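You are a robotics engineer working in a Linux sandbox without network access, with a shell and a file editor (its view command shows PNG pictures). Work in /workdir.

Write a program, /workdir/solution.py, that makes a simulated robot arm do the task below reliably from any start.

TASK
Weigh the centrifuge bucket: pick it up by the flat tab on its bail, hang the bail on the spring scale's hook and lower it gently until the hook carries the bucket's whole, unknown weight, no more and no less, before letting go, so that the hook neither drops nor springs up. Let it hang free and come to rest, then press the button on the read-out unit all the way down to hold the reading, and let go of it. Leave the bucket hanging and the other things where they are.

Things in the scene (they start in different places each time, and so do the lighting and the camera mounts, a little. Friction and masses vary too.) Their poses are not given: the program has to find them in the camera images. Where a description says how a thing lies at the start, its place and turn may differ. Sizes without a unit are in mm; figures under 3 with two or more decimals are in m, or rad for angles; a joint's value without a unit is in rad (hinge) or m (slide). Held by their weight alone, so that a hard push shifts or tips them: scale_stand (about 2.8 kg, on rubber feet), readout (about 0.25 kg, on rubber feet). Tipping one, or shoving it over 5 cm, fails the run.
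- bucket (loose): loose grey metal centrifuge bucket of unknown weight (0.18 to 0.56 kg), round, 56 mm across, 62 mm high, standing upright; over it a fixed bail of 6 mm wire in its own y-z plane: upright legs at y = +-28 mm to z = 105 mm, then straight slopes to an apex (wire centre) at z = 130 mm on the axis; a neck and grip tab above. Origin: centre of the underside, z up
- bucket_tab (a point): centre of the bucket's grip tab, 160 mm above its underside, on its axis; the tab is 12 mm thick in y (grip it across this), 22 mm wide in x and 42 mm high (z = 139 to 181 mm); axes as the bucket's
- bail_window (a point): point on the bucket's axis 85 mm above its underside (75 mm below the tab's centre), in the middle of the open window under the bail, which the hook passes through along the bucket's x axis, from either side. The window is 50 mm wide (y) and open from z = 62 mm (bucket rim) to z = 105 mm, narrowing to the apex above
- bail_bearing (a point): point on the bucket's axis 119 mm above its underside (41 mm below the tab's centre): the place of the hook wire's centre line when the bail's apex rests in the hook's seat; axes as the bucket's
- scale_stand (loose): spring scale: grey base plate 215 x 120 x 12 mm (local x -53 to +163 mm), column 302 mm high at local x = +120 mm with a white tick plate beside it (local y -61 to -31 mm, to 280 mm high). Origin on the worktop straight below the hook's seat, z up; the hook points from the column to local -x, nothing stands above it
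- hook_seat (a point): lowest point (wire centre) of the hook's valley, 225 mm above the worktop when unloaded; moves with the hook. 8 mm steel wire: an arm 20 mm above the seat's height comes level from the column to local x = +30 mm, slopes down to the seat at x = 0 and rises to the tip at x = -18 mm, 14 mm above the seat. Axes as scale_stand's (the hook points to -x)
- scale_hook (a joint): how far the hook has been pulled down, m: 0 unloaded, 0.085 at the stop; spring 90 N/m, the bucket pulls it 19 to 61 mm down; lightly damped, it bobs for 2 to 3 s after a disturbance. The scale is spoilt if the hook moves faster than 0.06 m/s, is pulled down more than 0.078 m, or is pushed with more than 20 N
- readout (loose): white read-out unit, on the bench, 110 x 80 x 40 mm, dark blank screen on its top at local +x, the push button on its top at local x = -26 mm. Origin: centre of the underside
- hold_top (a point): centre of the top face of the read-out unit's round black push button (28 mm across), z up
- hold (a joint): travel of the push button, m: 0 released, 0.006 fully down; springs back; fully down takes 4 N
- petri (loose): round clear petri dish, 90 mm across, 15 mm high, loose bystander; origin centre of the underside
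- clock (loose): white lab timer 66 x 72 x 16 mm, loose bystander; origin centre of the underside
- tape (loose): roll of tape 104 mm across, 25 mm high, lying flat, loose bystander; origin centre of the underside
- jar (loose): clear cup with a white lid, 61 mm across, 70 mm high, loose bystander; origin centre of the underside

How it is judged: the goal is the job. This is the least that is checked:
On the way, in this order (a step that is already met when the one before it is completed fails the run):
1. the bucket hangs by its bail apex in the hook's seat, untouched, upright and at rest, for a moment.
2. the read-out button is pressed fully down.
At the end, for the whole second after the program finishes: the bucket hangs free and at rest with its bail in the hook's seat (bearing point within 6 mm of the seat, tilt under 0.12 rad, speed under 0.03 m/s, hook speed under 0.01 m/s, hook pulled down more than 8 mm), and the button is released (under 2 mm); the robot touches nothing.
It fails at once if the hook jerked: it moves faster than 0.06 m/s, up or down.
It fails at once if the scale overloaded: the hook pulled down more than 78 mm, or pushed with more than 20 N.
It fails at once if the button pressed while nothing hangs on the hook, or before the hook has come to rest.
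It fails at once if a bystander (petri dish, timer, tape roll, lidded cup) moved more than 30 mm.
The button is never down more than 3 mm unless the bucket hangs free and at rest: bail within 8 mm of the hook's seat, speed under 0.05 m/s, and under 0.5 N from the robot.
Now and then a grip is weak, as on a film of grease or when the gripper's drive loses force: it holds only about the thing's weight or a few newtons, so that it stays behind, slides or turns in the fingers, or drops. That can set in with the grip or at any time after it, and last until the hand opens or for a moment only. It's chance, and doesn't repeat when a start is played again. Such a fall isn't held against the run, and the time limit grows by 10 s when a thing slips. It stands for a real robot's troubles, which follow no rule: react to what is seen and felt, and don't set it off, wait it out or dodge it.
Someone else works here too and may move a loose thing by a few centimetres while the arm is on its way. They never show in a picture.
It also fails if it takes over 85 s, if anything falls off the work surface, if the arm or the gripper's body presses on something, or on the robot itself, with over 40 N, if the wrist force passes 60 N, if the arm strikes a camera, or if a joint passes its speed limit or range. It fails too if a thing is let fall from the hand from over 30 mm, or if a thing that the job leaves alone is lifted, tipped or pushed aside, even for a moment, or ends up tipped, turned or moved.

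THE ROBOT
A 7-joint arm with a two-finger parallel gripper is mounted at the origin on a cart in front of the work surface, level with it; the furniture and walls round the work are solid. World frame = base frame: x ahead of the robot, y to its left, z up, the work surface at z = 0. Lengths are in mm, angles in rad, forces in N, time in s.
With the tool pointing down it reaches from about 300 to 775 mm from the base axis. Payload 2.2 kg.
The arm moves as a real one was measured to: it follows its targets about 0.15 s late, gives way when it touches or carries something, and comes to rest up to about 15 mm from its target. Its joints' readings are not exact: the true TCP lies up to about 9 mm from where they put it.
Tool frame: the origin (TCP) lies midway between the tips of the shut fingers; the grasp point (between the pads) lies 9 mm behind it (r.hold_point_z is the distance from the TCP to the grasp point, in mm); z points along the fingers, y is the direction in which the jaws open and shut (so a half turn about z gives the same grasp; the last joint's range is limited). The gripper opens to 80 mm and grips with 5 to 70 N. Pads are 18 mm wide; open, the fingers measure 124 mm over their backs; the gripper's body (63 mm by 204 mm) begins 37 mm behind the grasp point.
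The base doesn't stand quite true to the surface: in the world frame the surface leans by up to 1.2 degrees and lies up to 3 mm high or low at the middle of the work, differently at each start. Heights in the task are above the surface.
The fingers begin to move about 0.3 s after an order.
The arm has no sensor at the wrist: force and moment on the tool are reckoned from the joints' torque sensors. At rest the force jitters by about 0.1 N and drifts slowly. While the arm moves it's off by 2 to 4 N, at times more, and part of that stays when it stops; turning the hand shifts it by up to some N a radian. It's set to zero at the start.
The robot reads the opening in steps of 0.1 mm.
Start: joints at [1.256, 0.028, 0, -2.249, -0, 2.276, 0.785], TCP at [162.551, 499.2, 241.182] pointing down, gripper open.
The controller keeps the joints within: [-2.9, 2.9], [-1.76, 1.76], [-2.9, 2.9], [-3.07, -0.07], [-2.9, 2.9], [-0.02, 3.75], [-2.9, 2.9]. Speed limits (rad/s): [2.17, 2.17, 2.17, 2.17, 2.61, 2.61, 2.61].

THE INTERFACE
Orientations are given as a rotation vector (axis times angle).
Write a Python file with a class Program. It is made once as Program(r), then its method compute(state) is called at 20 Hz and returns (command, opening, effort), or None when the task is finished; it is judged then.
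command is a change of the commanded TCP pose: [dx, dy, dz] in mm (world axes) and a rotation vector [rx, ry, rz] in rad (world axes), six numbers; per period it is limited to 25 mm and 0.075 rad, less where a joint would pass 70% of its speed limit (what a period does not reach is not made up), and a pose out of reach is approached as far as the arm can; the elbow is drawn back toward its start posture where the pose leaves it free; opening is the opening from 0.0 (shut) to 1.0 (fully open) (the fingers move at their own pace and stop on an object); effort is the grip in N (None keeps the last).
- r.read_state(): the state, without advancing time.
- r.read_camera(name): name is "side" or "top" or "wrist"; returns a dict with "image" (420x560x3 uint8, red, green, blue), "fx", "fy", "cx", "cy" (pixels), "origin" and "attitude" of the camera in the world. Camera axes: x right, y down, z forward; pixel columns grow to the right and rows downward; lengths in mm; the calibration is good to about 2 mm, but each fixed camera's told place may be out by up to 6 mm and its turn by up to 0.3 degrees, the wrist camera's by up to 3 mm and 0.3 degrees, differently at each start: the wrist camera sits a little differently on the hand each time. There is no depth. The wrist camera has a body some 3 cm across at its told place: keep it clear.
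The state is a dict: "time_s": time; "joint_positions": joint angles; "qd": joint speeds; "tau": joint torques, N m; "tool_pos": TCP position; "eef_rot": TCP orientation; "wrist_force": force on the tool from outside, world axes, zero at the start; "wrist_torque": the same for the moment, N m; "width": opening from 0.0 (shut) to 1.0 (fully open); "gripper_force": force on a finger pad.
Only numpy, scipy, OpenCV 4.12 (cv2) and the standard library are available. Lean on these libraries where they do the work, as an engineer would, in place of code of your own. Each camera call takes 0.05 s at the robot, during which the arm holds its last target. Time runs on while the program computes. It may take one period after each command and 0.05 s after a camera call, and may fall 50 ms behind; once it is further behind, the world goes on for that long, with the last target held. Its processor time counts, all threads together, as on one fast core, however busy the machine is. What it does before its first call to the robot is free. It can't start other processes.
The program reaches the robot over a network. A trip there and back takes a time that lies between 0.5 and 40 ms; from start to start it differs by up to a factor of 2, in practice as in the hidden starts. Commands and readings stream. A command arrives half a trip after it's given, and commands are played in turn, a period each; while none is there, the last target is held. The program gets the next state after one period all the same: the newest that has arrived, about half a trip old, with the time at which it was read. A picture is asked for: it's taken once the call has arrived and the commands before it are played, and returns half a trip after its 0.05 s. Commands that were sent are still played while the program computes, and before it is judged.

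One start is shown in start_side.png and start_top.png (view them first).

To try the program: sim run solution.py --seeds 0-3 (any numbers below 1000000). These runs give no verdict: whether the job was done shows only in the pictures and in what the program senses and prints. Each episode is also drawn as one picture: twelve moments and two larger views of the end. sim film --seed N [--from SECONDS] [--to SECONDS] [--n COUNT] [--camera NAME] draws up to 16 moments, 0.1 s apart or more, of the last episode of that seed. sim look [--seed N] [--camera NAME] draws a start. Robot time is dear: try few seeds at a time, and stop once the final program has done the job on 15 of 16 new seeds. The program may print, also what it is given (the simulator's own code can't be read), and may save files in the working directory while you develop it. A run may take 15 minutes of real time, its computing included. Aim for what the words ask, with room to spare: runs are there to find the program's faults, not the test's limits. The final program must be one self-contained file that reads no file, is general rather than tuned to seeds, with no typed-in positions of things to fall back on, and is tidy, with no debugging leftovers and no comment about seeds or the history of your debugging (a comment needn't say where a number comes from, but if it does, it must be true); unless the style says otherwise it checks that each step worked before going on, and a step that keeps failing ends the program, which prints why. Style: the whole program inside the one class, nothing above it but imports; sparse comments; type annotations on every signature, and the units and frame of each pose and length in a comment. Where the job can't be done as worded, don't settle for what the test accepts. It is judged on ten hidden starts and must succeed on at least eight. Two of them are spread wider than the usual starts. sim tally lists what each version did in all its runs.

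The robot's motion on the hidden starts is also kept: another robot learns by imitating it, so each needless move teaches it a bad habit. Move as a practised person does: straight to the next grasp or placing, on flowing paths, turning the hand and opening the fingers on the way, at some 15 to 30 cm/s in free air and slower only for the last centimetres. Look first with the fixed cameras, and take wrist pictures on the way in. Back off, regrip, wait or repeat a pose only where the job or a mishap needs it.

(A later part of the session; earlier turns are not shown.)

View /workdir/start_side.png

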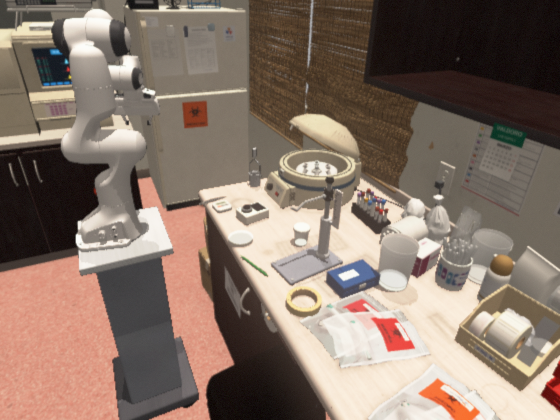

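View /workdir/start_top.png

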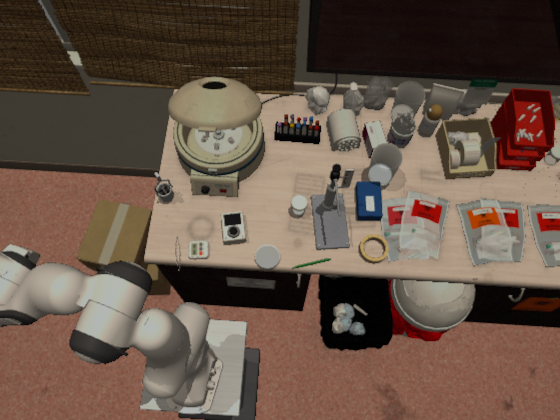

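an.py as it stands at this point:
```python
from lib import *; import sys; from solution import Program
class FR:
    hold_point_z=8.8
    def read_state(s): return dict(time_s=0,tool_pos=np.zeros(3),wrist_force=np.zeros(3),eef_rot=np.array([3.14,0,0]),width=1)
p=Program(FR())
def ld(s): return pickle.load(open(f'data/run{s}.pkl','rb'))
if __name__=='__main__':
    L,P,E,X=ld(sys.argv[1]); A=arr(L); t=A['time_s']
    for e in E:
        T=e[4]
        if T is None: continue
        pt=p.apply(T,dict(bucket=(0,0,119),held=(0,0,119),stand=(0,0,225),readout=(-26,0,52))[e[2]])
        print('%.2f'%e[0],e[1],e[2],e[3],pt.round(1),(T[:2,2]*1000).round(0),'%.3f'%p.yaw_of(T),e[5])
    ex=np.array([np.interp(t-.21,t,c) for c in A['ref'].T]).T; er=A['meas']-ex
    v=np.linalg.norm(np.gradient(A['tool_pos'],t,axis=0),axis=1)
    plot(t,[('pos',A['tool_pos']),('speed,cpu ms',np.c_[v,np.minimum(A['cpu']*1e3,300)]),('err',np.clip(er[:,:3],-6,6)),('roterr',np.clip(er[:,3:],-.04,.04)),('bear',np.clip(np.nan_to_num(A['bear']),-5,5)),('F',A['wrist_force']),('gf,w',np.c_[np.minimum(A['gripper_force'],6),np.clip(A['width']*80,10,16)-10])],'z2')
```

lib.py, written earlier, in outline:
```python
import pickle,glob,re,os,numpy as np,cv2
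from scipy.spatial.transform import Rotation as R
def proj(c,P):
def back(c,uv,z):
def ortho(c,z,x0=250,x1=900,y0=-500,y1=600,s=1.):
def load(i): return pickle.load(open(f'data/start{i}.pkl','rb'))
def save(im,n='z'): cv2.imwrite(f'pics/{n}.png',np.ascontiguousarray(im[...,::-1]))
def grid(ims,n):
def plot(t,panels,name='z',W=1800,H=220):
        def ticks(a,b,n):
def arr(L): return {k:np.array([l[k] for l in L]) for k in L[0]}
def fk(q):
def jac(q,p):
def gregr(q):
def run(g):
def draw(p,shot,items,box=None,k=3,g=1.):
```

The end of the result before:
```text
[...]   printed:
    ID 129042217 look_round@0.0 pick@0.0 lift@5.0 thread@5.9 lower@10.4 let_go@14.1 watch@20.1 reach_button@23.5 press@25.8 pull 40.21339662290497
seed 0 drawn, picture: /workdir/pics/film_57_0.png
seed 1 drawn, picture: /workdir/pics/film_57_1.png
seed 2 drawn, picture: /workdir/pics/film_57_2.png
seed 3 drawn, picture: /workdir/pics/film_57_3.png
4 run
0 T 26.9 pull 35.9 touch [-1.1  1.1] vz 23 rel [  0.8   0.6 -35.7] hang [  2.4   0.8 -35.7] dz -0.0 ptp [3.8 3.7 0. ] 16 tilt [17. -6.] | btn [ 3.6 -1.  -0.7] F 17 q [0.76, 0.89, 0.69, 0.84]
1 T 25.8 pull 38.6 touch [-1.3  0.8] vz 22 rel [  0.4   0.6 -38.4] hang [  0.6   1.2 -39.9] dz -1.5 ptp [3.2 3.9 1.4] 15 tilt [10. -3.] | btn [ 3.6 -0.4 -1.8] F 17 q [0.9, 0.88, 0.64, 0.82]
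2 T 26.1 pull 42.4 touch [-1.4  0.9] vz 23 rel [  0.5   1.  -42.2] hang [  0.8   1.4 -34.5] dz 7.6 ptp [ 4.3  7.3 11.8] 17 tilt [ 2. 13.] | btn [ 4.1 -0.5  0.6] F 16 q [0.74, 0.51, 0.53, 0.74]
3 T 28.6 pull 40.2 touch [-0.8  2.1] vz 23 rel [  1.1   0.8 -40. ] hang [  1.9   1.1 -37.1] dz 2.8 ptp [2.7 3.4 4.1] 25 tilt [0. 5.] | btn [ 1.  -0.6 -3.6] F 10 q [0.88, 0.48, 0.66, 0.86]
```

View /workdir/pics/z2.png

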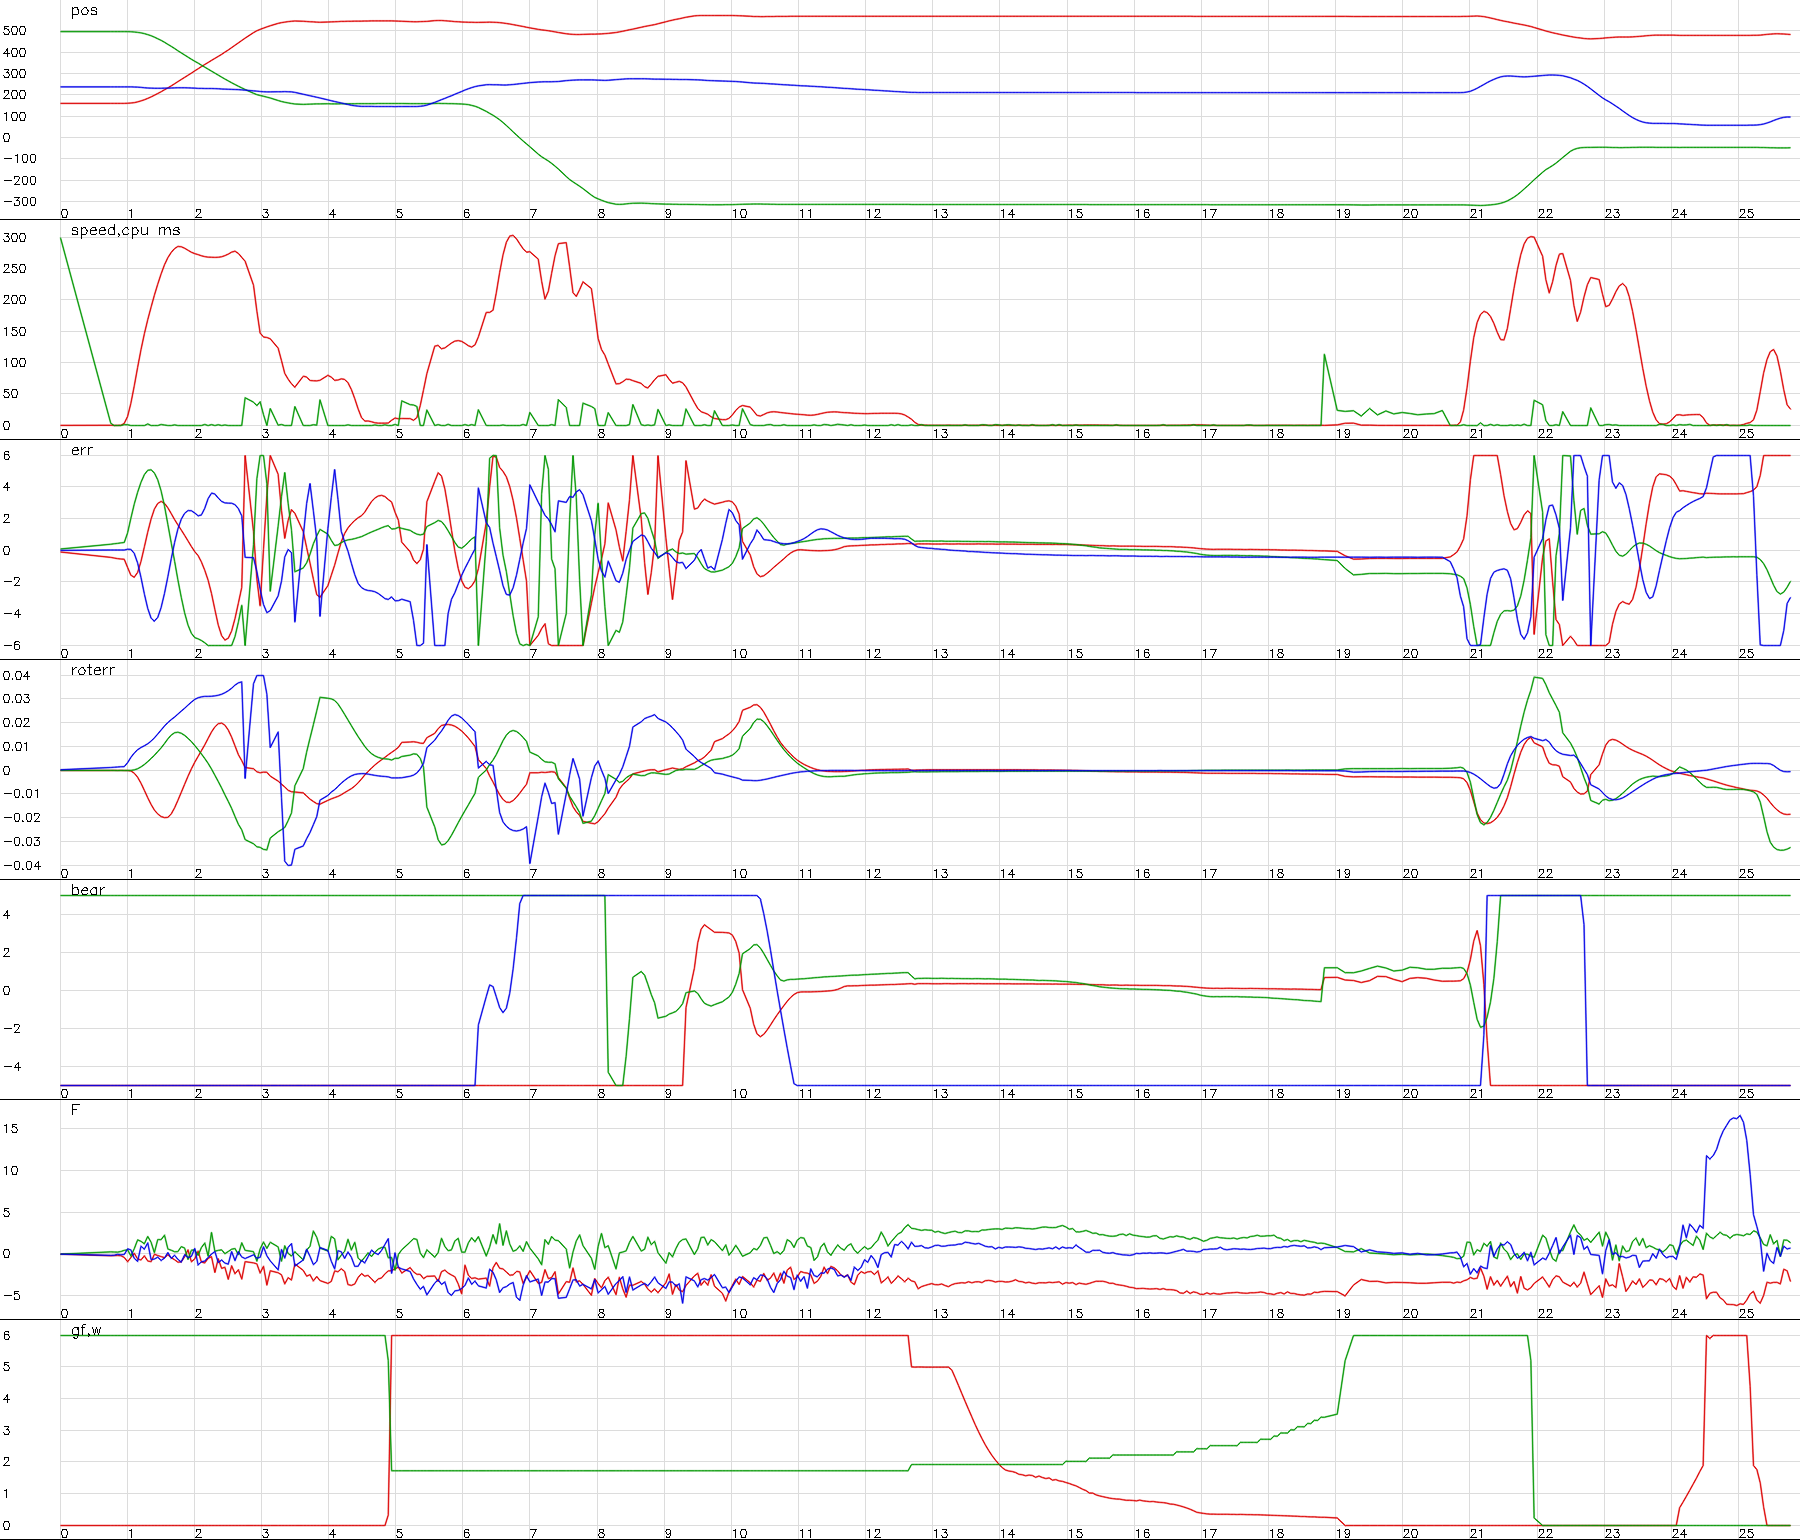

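```bash
cd /workdir; cat > fz.py <<'E'
from an import *
def hang(s):
    L,P,E,X=ld(s); S=X['things']['stand']
    W=[e for e in E if P[e[1]]['tag']=='watch']; Ts=[np.linalg.inv(S)@p.digest(P[e[1]])['pose']@np.linalg.inv(X['mount'])@e[4] for e in W]
    return np.array([p.apply(T,(0,0,119))-(0,0,225) for T in Ts])
if __name__=='__main__':
  ims=[]
  for s in sys.argv[1:]:
    L,P,E,X=ld(s); A=arr(L); t=A['time_s']; tag=A['tag']; B=hang(s); Wt=-B[-5:,2].mean()*.09
    F=A['wrist_force'][:,2].copy(); ld_=np.isin(tag,['thread','lower']); F[ld_]+=Wt-.09*np.maximum(0,-A['bear'][ld_,2])*(tag[ld_]=='lower')
    w=np.minimum(1,np.r_[0,np.linalg.norm(np.diff(A['tool_pos'],axis=0),axis=1)]/1.5); w[np.isin(tag,['lift','press','let_go','watch'])]=0
    print(s,'W %.2f'%Wt)
    for g in ('pick','thread','lower','reach_button'):
        i=np.nonzero((tag==g)&(w>.2))[0]
        print('  ',g,' '.join('%5.2f(yaw %.1f q7 %.1f)'%(np.average(F[j],weights=w[j]),A['meas'][j,5].mean(),A['joint_positions'][j,6].mean()) for j in np.array_split(i,3)),'sd %.2f n %d'%(F[i].std(),len(i)))
    print('   z',B[:,2].round(1))
    k=[e for e in E if P[e[1]]['tag']=='watch'][-1]; v=p.digest(P[k[1]]); T=v['pose']@np.linalg.inv(X['mount'])@k[4]
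    ims.append(draw(p,P[k[1]],[('bucket',T),('hook',X['things']['stand']@p.pose((0,0,B[-1,2])))],(230,0,170,370),3,110/np.median(P[k[1]]['image'])))
  save(grid(ims,4))
E
python3 fz.py 0 1 2 3
```

View /workdir/pics/z.png

```text
0 W 3.21
   pick -0.83(yaw 1.0 q7 0.9) -1.02(yaw -0.1 q7 1.4) -0.46(yaw -0.6 q7 1.6) sd 0.73 n 67
   thread -0.93(yaw -0.4 q7 1.4) -0.95(yaw 0.1 q7 0.1) -0.59(yaw 0.4 q7 -0.3) sd 0.74 n 76
   lower -0.81(yaw 0.4 q7 -0.2) -0.57(yaw 0.4 q7 -0.2) -0.01(yaw 0.4 q7 -0.2) sd 0.72 n 66
   reach_button -0.79(yaw 0.4 q7 -0.2) -0.02(yaw 0.4 q7 -0.1)  0.11(yaw 0.4 q7 0.2) sd 0.95 n 38
   z [-35.8 -35.8 -35.7 -35.7 -35.7 -35.7 -35.7 -35.7 -35.7 -35.7 -35.7 -35.7 -35.7 -35.7 -35.7 -35.6]
1 W 3.59
   pick -0.26(yaw 1.1 q7 0.8) -0.25(yaw 0.4 q7 0.8) -0.49(yaw 0.3 q7 0.7) sd 0.76 n 70
   thread -0.10(yaw 0.3 q7 0.7) -0.27(yaw 0.0 q7 0.5) -0.08(yaw -0.1 q7 0.3) sd 0.79 n 58
   lower  0.17(yaw -0.1 q7 0.3)  0.15(yaw -0.1 q7 0.4)  0.41(yaw -0.1 q7 0.4) sd 0.80 n 69
   reach_button -0.58(yaw -0.1 q7 0.4)  0.07(yaw -0.1 q7 0.5)  0.65(yaw -0.1 q7 0.8) sd 1.29 n 40
   z [-39.1 -39.1 -39.4 -40.4 -40.4 -39.6 -39.6 -40.2 -40.1 -39.7 -39.8 -40.1 -40.  -39.8 -40. ]
2 W 3.11
   pick -0.20(yaw 1.1 q7 0.7) -0.11(yaw 0.7 q7 0.5)  0.27(yaw 0.5 q7 0.6) sd 0.66 n 73
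   thread -0.69(yaw 0.5 q7 0.5) -0.83(yaw 0.1 q7 0.5) -0.72(yaw -0.2 q7 0.3) sd 0.70 n 60
   lower -0.61(yaw -0.2 q7 0.4)  0.34(yaw -0.2 q7 0.4)  0.17(yaw -0.2 q7 0.4) sd 0.77 n 73
   reach_button -0.83(yaw -0.2 q7 0.4) -0.04(yaw -0.2 q7 0.5)  0.93(yaw -0.2 q7 0.8) sd 1.17 n 35
   z [-45.3 -39.6 -33.5 -35.9 -36.6 -33.2 -33.2 -36.  -35.4 -33.5 -34.3 -35.6 -34.6 -33.8 -34.7 -35.2 -34.4]
3 W 3.34
   pick -1.76(yaw 1.4 q7 0.5) -1.58(yaw 1.9 q7 -0.7) -1.19(yaw 2.2 q7 -1.1) sd 0.69 n 69
   thread -1.72(yaw 1.9 q7 -0.9) -1.98(yaw 0.8 q7 -0.4) -1.83(yaw 0.1 q7 -0.0) sd 0.69 n 78
   lower -1.93(yaw 0.1 q7 0.1) -1.47(yaw 0.1 q7 0.1) -1.46(yaw 0.1 q7 0.1) sd 0.76 n 70
   reach_button -1.89(yaw 0.1 q7 0.1) -1.48(yaw 0.1 q7 0.2) -0.98(yaw 0.1 q7 0.4) sd 1.06 n 37
   z [-40.3 -40.3 -36.2 -37.6 -38.7 -35.9 -37.5 -38.2 -36.8 -36.4 -37.5 -37.7 -36.8 -36.8 -37.6 -37.3 -36.9 -37.1 -37.4 -37.1 -36.9 -37.2 -37.3 -37.1 -37. ]
```

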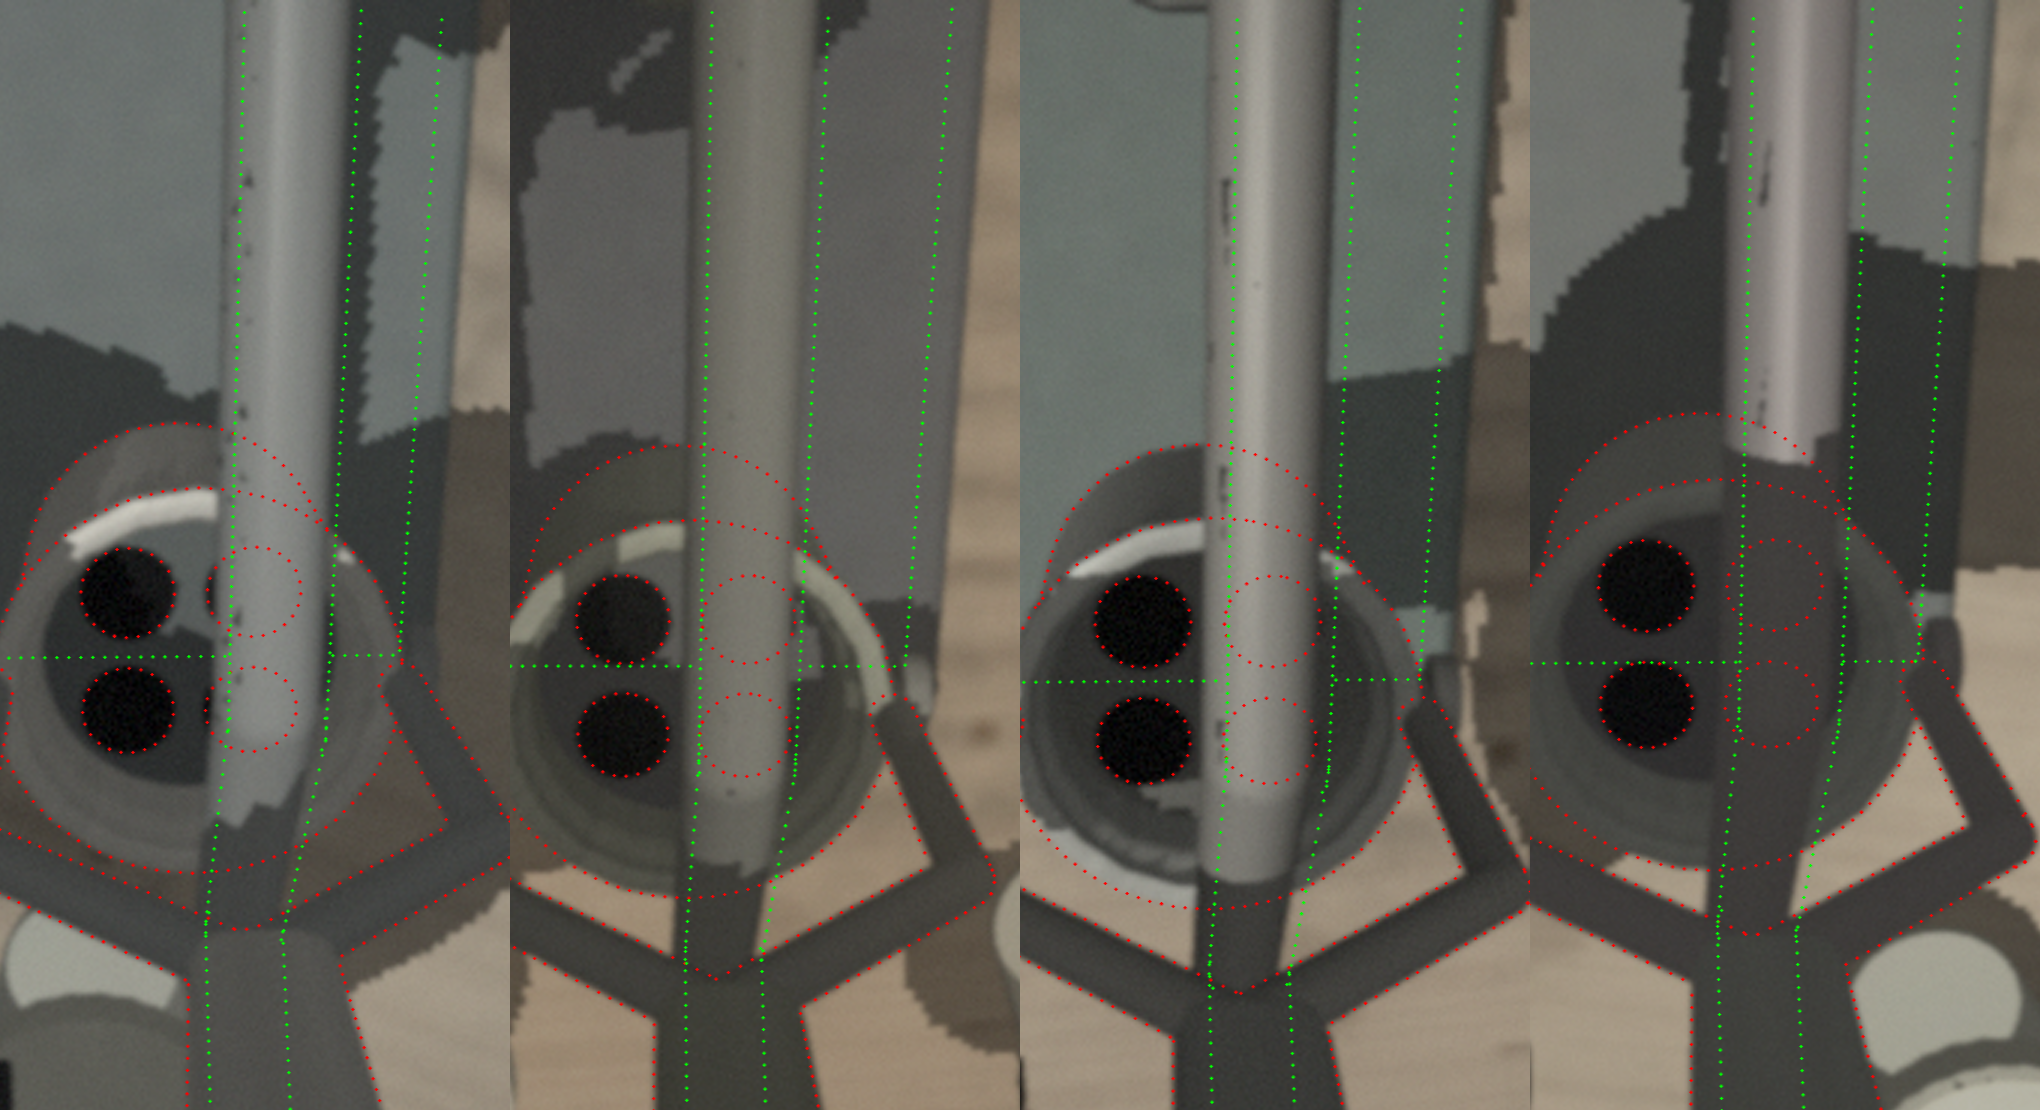

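```bash
cd /workdir; cat > t10.py <<'E'
from lib import *
def prep(A,cmd,cR,lag):
    t=A['time_s']; C=np.c_[cmd,cR.as_quat()]; C[:,3:]*=np.sign(C[:,3:4])
    Cd=np.array([np.interp(t-lag,t,c) for c in C.T]).T
    e=np.c_[(Cd[:,:3]-A['tool_pos'])/1e3,(R.from_quat(Cd[:,3:])*R.from_rotvec(A['eef_rot']).inv()).as_rotvec()]
    J=np.array([jac(q,p) for q,p in zip(A['joint_positions'],A['tool_pos'])])
    Y=np.array([gregr(q) for q in A['joint_positions']])
    y=A['tau']+np.einsum('nij,ni->nj',J,np.c_[A['wrist_force'],A['wrist_torque']])-Y@PHI
    return t,e,J,Y,y
if __name__=='__main__':
    L,P=pickle.load(open('data/exp1.pkl','rb')); A=arr(L)
    t,e,J,Y,y=prep(A,A['cmd']+[.03,.1,1.57],R.from_rotvec(A['cR']),.22)
    dq=np.einsum('nij,nj->ni',np.linalg.pinv(J),e); v=np.gradient(A['joint_positions'],t,axis=0)
    Jf=np.array([jac(q,fk(q)[-1][:3]@[0,0,.107,1]*1e3) for q in A['joint_positions']])
    for nm,JJ in (('tcp',J),('flange',Jf)):
        ex=np.einsum('nij,nj->ni',JJ,dq)
        X=np.stack([np.einsum('nij,ni->nj',JJ[:,:3],ex[:,:3]),np.einsum('nij,ni->nj',JJ[:,3:],ex[:,3:])]+[dq*np.eye(7)[i] for i in range(7)]+[v*np.eye(7)[i] for i in range(7)]+[np.einsum('nij,nik,nk->nj',JJ[:,:3],JJ[:,:3],v)]+[0*dq+np.eye(7)[i] for i in range(7)],-1)
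        X=np.concatenate([X,Y],-1)
        m=(np.abs(v).max(1)<.1)&(np.abs(np.gradient(v,t,axis=0)).max(1)<.05)
        B=np.linalg.lstsq(X[m].reshape(-1,X.shape[-1]),y[m].ravel(),rcond=1e-6)[0]; r=y-X@B
        print(nm,m.sum(),B[:24],r[m].std(0))
    H=np.einsum('nji,nj->ni',np.linalg.pinv(J),y); Rz=np.einsum('nji,nj->ni',np.linalg.pinv(J),r)
    plot(t,[('y%d'%i,np.clip(np.c_[y[:,i],(X@B)[:,i]],-4,4)) for i in (1,3,5)]+[('H',np.clip(H[:,:3],-8,8)),('res z',np.clip(Rz[:,2],-1,1)),('Fz smooth',cv2.GaussianBlur(A['wrist_force'][:,2:],(1,0),1,sigmaY=12)),('z',A['tool_pos'][:,2])])
E
python3 t10.py
```

View /workdir/pics/z.png

```text
tcp 847 [ 470.067    9.09    26.06    86.466 -118.063   23.585   96.872   31.378   15.01    11.327  -10.96    -4.91    -3.442  -37.97     0.761  -63.792   36.818   -0.746
 -131.794    0.154  115.237   -1.606   88.47    -0.102] [0.15  0.182 0.125 0.188 0.077 0.131 0.025]
flange 847 [ 716.071    6.39  -102.686   38.928 -120.755   22.944   57.05    24.797   17.459    5.327   -5.818    5.057   -3.294  -33.418    0.798  -91.783   24.018   -0.839
 -109.473    0.208  104.401   -1.873   92.137   -0.122] [0.149 0.154 0.112 0.144 0.07  0.113 0.034]
```

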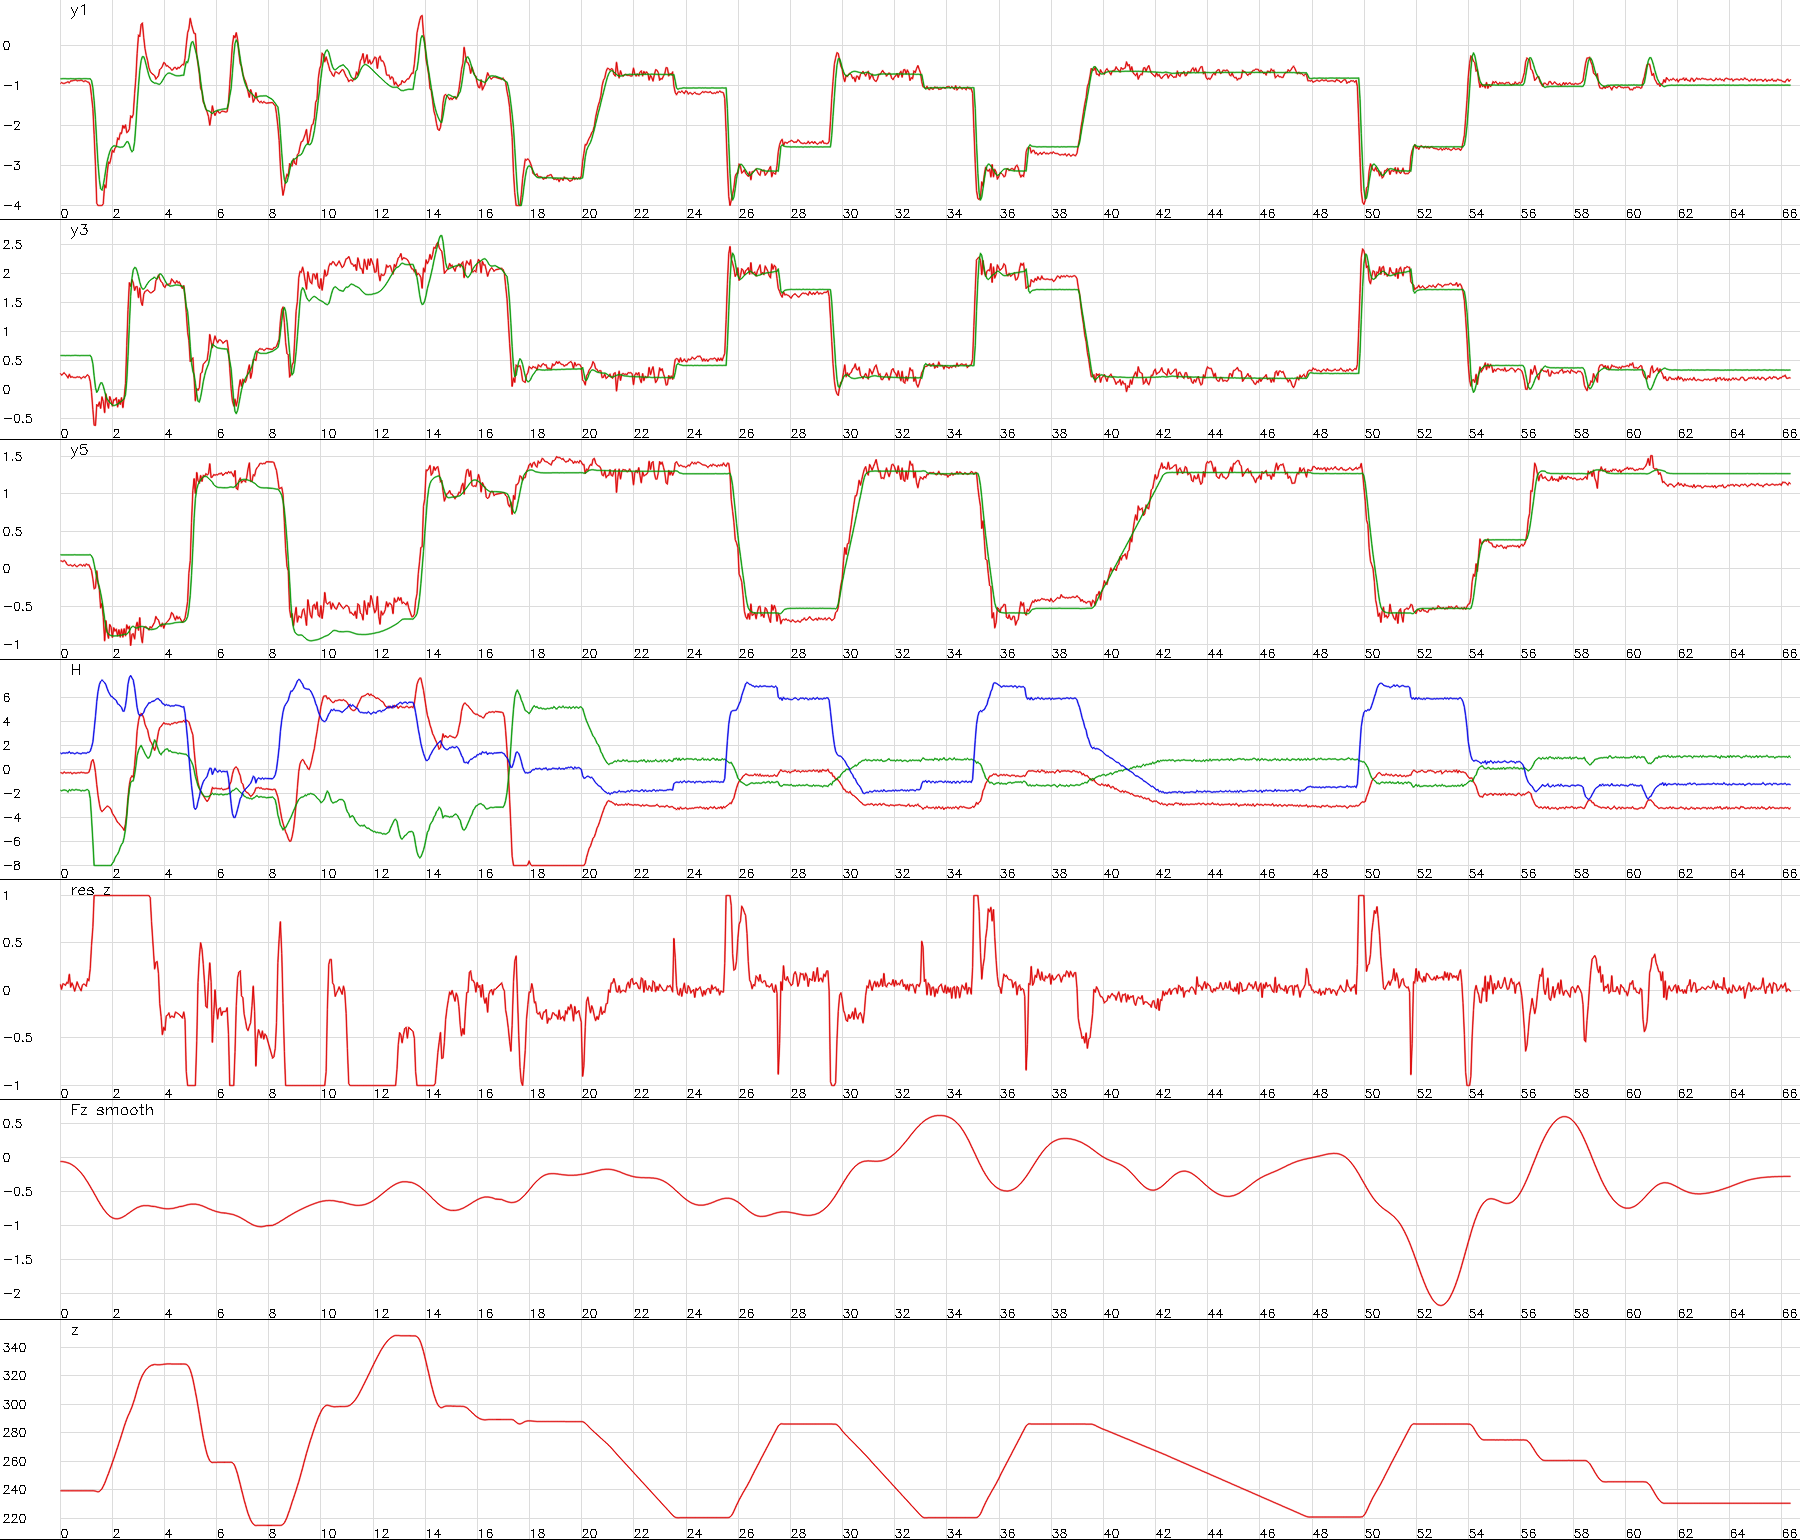

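```bash
cd /workdir; cat > t11.py <<'E'
from an import *; from t10 import prep
def series(s):
    if s.startswith('exp'):
        L,P=pickle.load(open(f'data/{s}.pkl','rb')); A=arr(L); cmd,cR=A['cmd'],R.from_rotvec(A['cR'])
    else:
        L,P,E,X=ld(s); A=arr(L); T=np.array([p.tool_pose(x) for x in A['ref']+A['trim']]); cmd,cR=T[:,:3,3],R.from_matrix(T[:,:3,:3])
    t,e,J,Y,y=prep(A,cmd+OFF,R.from_rotvec(ROFF)*cR if 0 else cR*ROT,.22)
    Jf=np.array([jac(q,fk(q)[-1][:3]@[0,0,.107,1]*1e3) for q in A['joint_positions']])
    y=A['tau']+np.einsum('nij,ni->nj',Jf,np.c_[A['wrist_force'],A['wrist_torque']])-Y@PHI
    dq=np.einsum('nij,nj->ni',np.linalg.pinv(J),e)
    return A,t,J,Jf,Y,y,dq
OFF=np.array([.03,.1,1.57]); 
T0=fk([1.256,0.028,0,-2.249,0,2.276,.785])[-1]; T1=fk([1.25589644,3.10344433e-02,1.07e-04,-2.24824499,0,2.27634248,.785407302])[-1]
Z=R.from_euler('z',-np.pi/4); ROT=Z.inv()*R.from_matrix(T1[:3,:3].T@T0[:3,:3])*Z
if __name__=='__main__':
  print(ROT.as_rotvec(),(T0-T1)[:3]@[0,0,.2192,1]*1e3)
  pan=[]
  for s in ('exp1','0','1','2','3'):
    A,t,J,Jf,Y,y,dq=series(s)
    tm=np.einsum('nij,ni->nj',Jf,np.einsum('nij,nj->ni',Jf,dq)*[750,750,750,15,15,15])+dq*[40,30,50,25,35,25,10]
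    G=np.einsum('nji,nj->ni',np.linalg.pinv(J),y-tm)
    tt=np.linspace(0,66 if s=='exp1' else 30,1300)
    pan.append((s,np.c_[[np.clip(np.interp(tt,t,g),-5,5) for g in G.T[:3]]].T))
    if s=='exp1': pan.append(('joint res',np.c_[[np.clip(np.interp(tt,t,g),-2,2) for g in (y-tm).T]].T))
  plot(np.linspace(0,30,1300),pan,H=280)
E
python3 t11.py
```

View /workdir/pics/z.png

```text
[-0.     0.002 -0.   ] [-0.029 -0.096  1.236]
```

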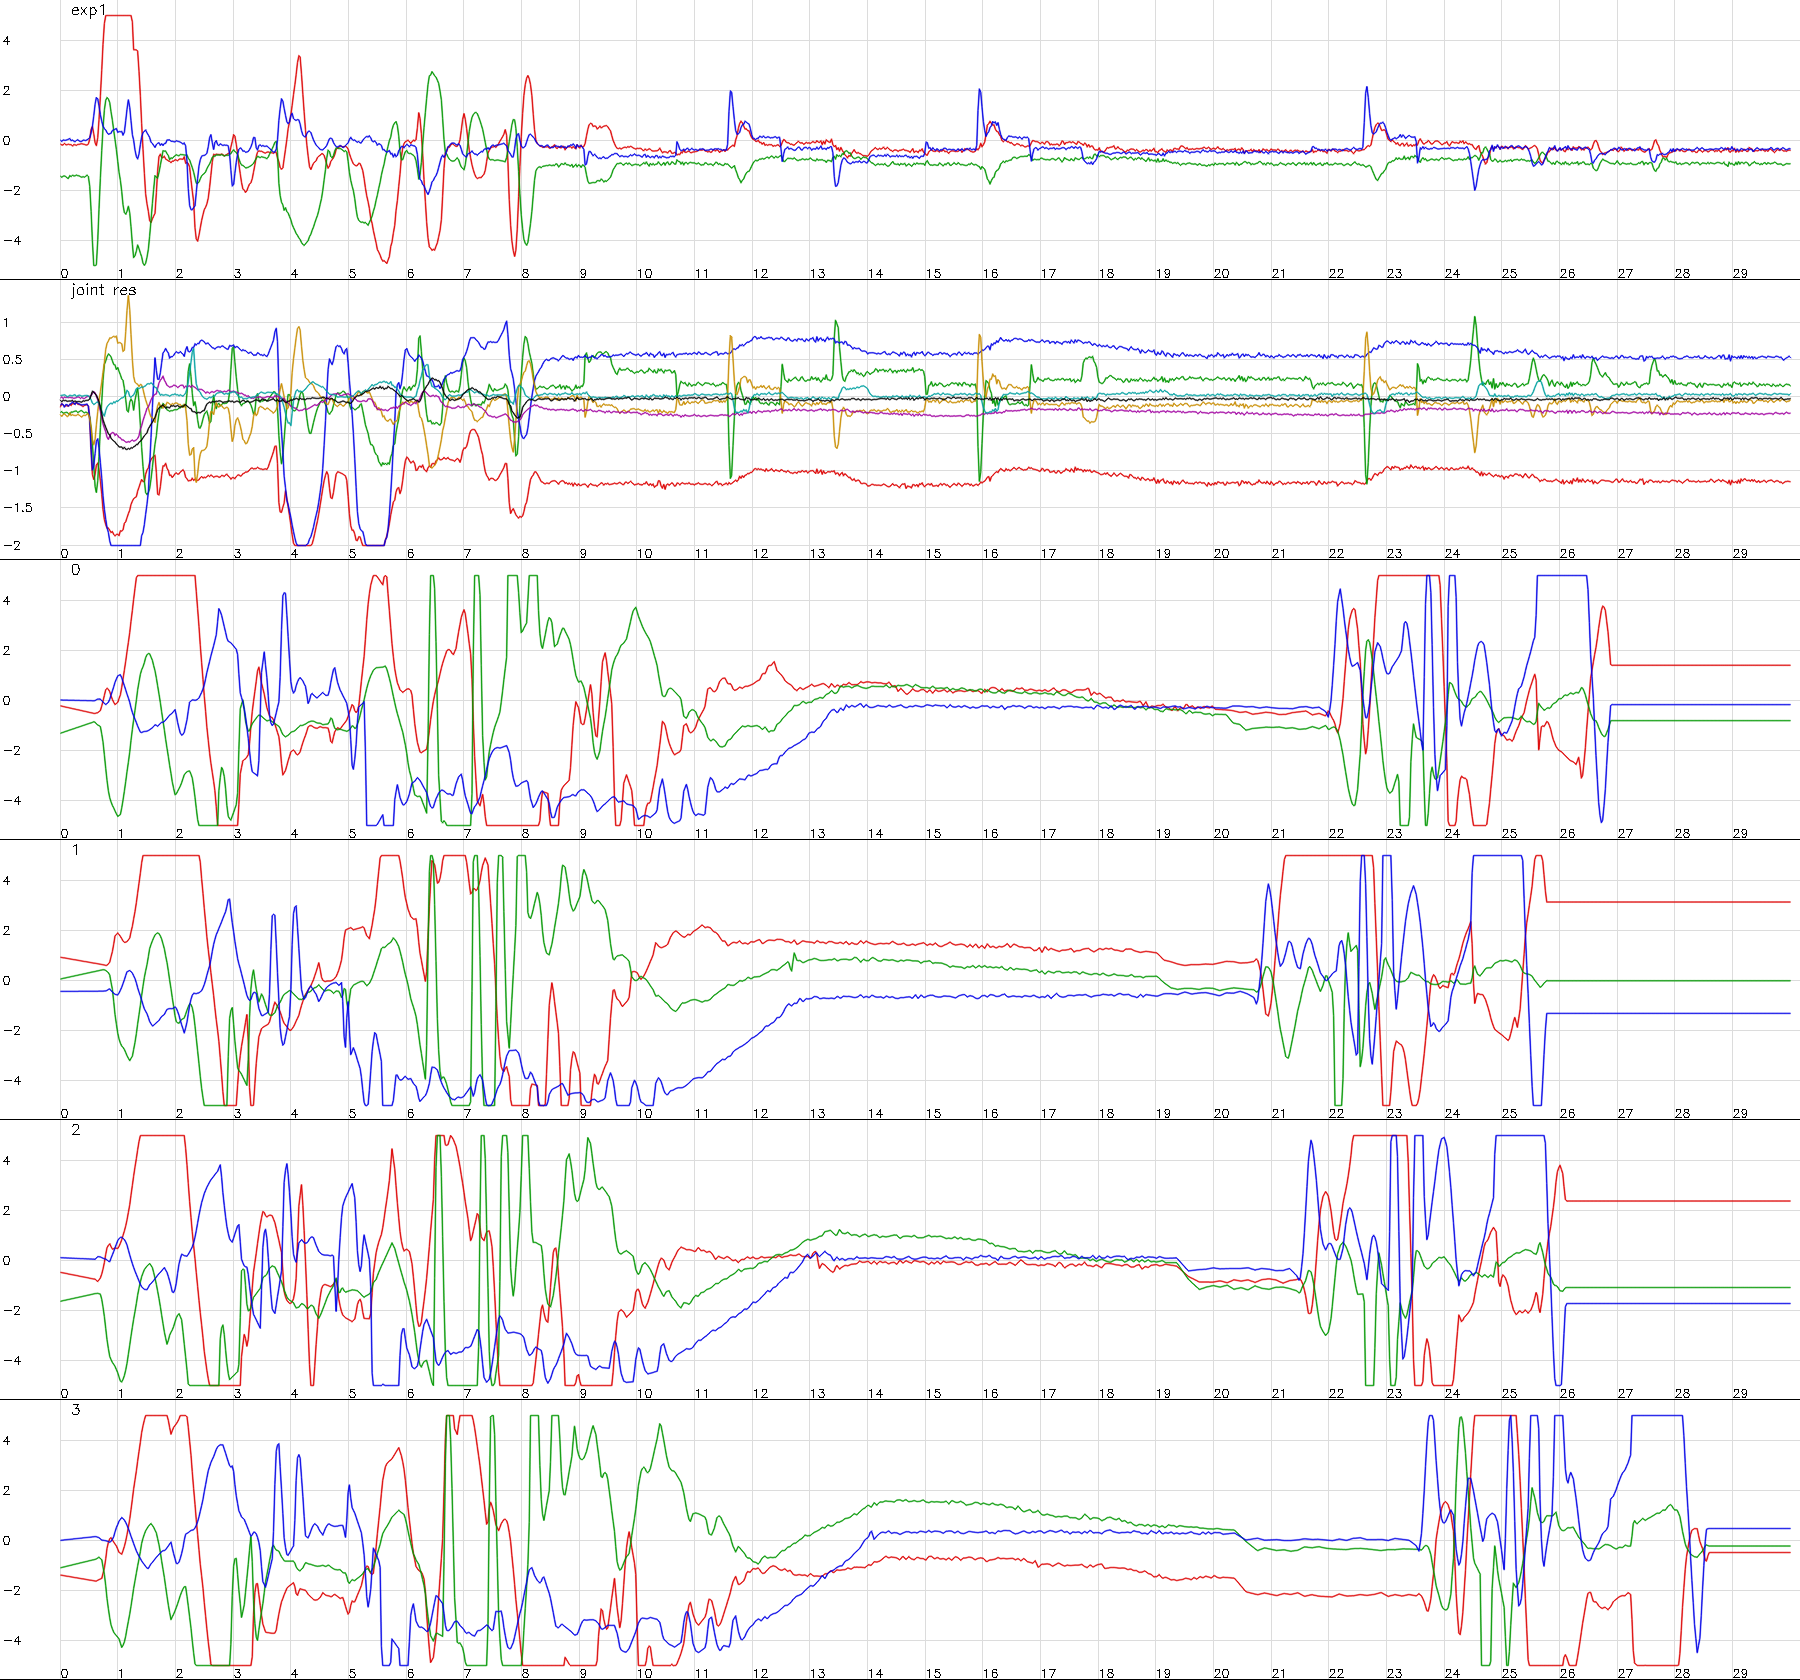

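```bash
cd /workdir; cat > t12.py <<'E'
from t11 import *
Kq=np.array([40,30,50,25,35,25,10.])
def resid(s):
    A,t,J,Jf,Y,y,dq=series(s)
    tm=np.einsum('nij,ni->nj',Jf,np.einsum('nij,nj->ni',Jf,dq)*[750,750,750,15,15,15])+dq*Kq
    return A,t,J,Y,y-tm
def wr(J,r):
    n=np.linalg.svd(J)[2][-1]; return np.linalg.solve(np.c_[J.T,Kq*n],r)
if __name__=='__main__':
  for s in sys.argv[1:]:
    A,t,J,Y,r=resid(s); r0=r[:(15 if s.startswith('exp1') else 1)].mean(0); print(s,'r0',r0.round(2))
    if s=='exp1': W=[(a,a+.4) for a in (4.2,7.7,19,24.5,28.5,34,38,53,64)]
    elif s=='exp2': W=[(7.5,7.9),(16.2,16.6)]
    else: w=t[A['tag']=='watch']; W=[(w[-1]-.8,w[-1])]
    for a,b in W:
        m=(t>a)&(t<b); x=wr(J[m][0],r[m].mean(0)-r0); print('   ',A['tool_pos'][m][0].round(0),x.round(2),(r[m].mean(0)-r0).round(2))
E
python3 t12.py exp1 exp2 0 1 2 3
```

```text
exp1 r0 [-0.1  -0.2  -0.09 -0.24 -0.    0.02 -0.05]
    [471. 132. 329.] [ 0.66 -0.3   0.2   0.06  0.16  0.04 -0.03] [-0.94  0.04  0.68  0.15  0.15  0.01 -0.07]
    [497. 131. 215.] [ 0.79 -0.17 -0.3   0.07  0.12 -0.01  0.02] [-0.87  0.16  0.65  0.09  0.    0.04  0.01]
    [ 502. -381.  288.] [ 1.27 -1.73 -0.03  0.39  0.25  0.01  0.03] [-1.05  0.34  0.63  0.22 -0.17  0.02  0.02]
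    [ 499. -378.  221.] [ 1.12 -1.6  -0.36  0.35  0.2   0.02  0.03] [-1.07  0.38  0.68  0.18 -0.25  0.01  0.04]
    [ 504. -381.  286.] [ 1.46 -1.5  -0.12  0.38  0.31  0.03  0.03] [-0.9   0.45  0.87  0.15 -0.18 -0.03  0.01]
    [ 499. -378.  221.] [ 1.14 -1.59 -0.37  0.34  0.21  0.01  0.03] [-1.08  0.39  0.68  0.18 -0.25  0.01  0.04]
    [ 504. -381.  286.] [ 1.42 -1.5  -0.11  0.39  0.3   0.03  0.03] [-0.9   0.44  0.83  0.14 -0.16 -0.04  0.02]
    [ 504. -381.  286.] [ 1.44 -1.51 -0.1   0.39  0.29  0.04  0.03] [-0.86  0.43  0.81  0.16 -0.15 -0.03  0.  ]
    [ 499. -378.  231.] [ 1.13 -1.57 -0.33  0.34  0.2   0.02  0.03] [-1.02  0.38  0.64  0.18 -0.22  0.02  0.03]
exp2 r0 [ 0.12 -0.17  0.15 -0.16 -0.02  0.04 -0.08]
    [496. 129. 163.] [ 0.53 -0.61 -0.36 -0.04  0.04 -0.04  0.02] [-1.03  0.17  0.35 -0.02 -0.15  0.01  0.06]
    [496. 130. 162.] [ 0.55 -0.62 -0.43 -0.05  0.04 -0.04  0.03] [-1.12  0.21  0.43 -0.04 -0.17  0.    0.07]
0 r0 [-0.06 -0.2  -0.04 -0.21 -0.01  0.03 -0.05]
    [ 591. -362.  220.] [ 1.31 -1.59 -0.25  0.37  0.28  0.01  0.04] [-1.35  0.37  1.03  0.11 -0.52 -0.03  0.08]
1 r0 [-0.42  0.17 -0.38 -0.02  0.01  0.07 -0.05]
    [ 570. -314.  213.] [ 0.88  0.74 -0.15 -0.08  0.14  0.    0.04] [-0.2   0.13  1.91  0.01 -0.42 -0.01  0.07]
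2 r0 [ 0.02 -0.28  0.04 -0.26 -0.    0.02 -0.06]
    [ 568. -320.  209.] [ 1.13 -1.75 -0.46  0.34  0.23  0.01  0.04] [-1.57  0.43  0.78  0.12 -0.44 -0.01  0.08]
3 r0 [ 0.55 -0.22  0.54 -0.24 -0.01  0.03 -0.03]
    [ 546. -355.  212.] [-0.97 -1.71  0.04  0.36 -0.09  0.04  0.04] [-2.2   0.07  0.24 -0.07 -0.44 -0.09  0.05]
```

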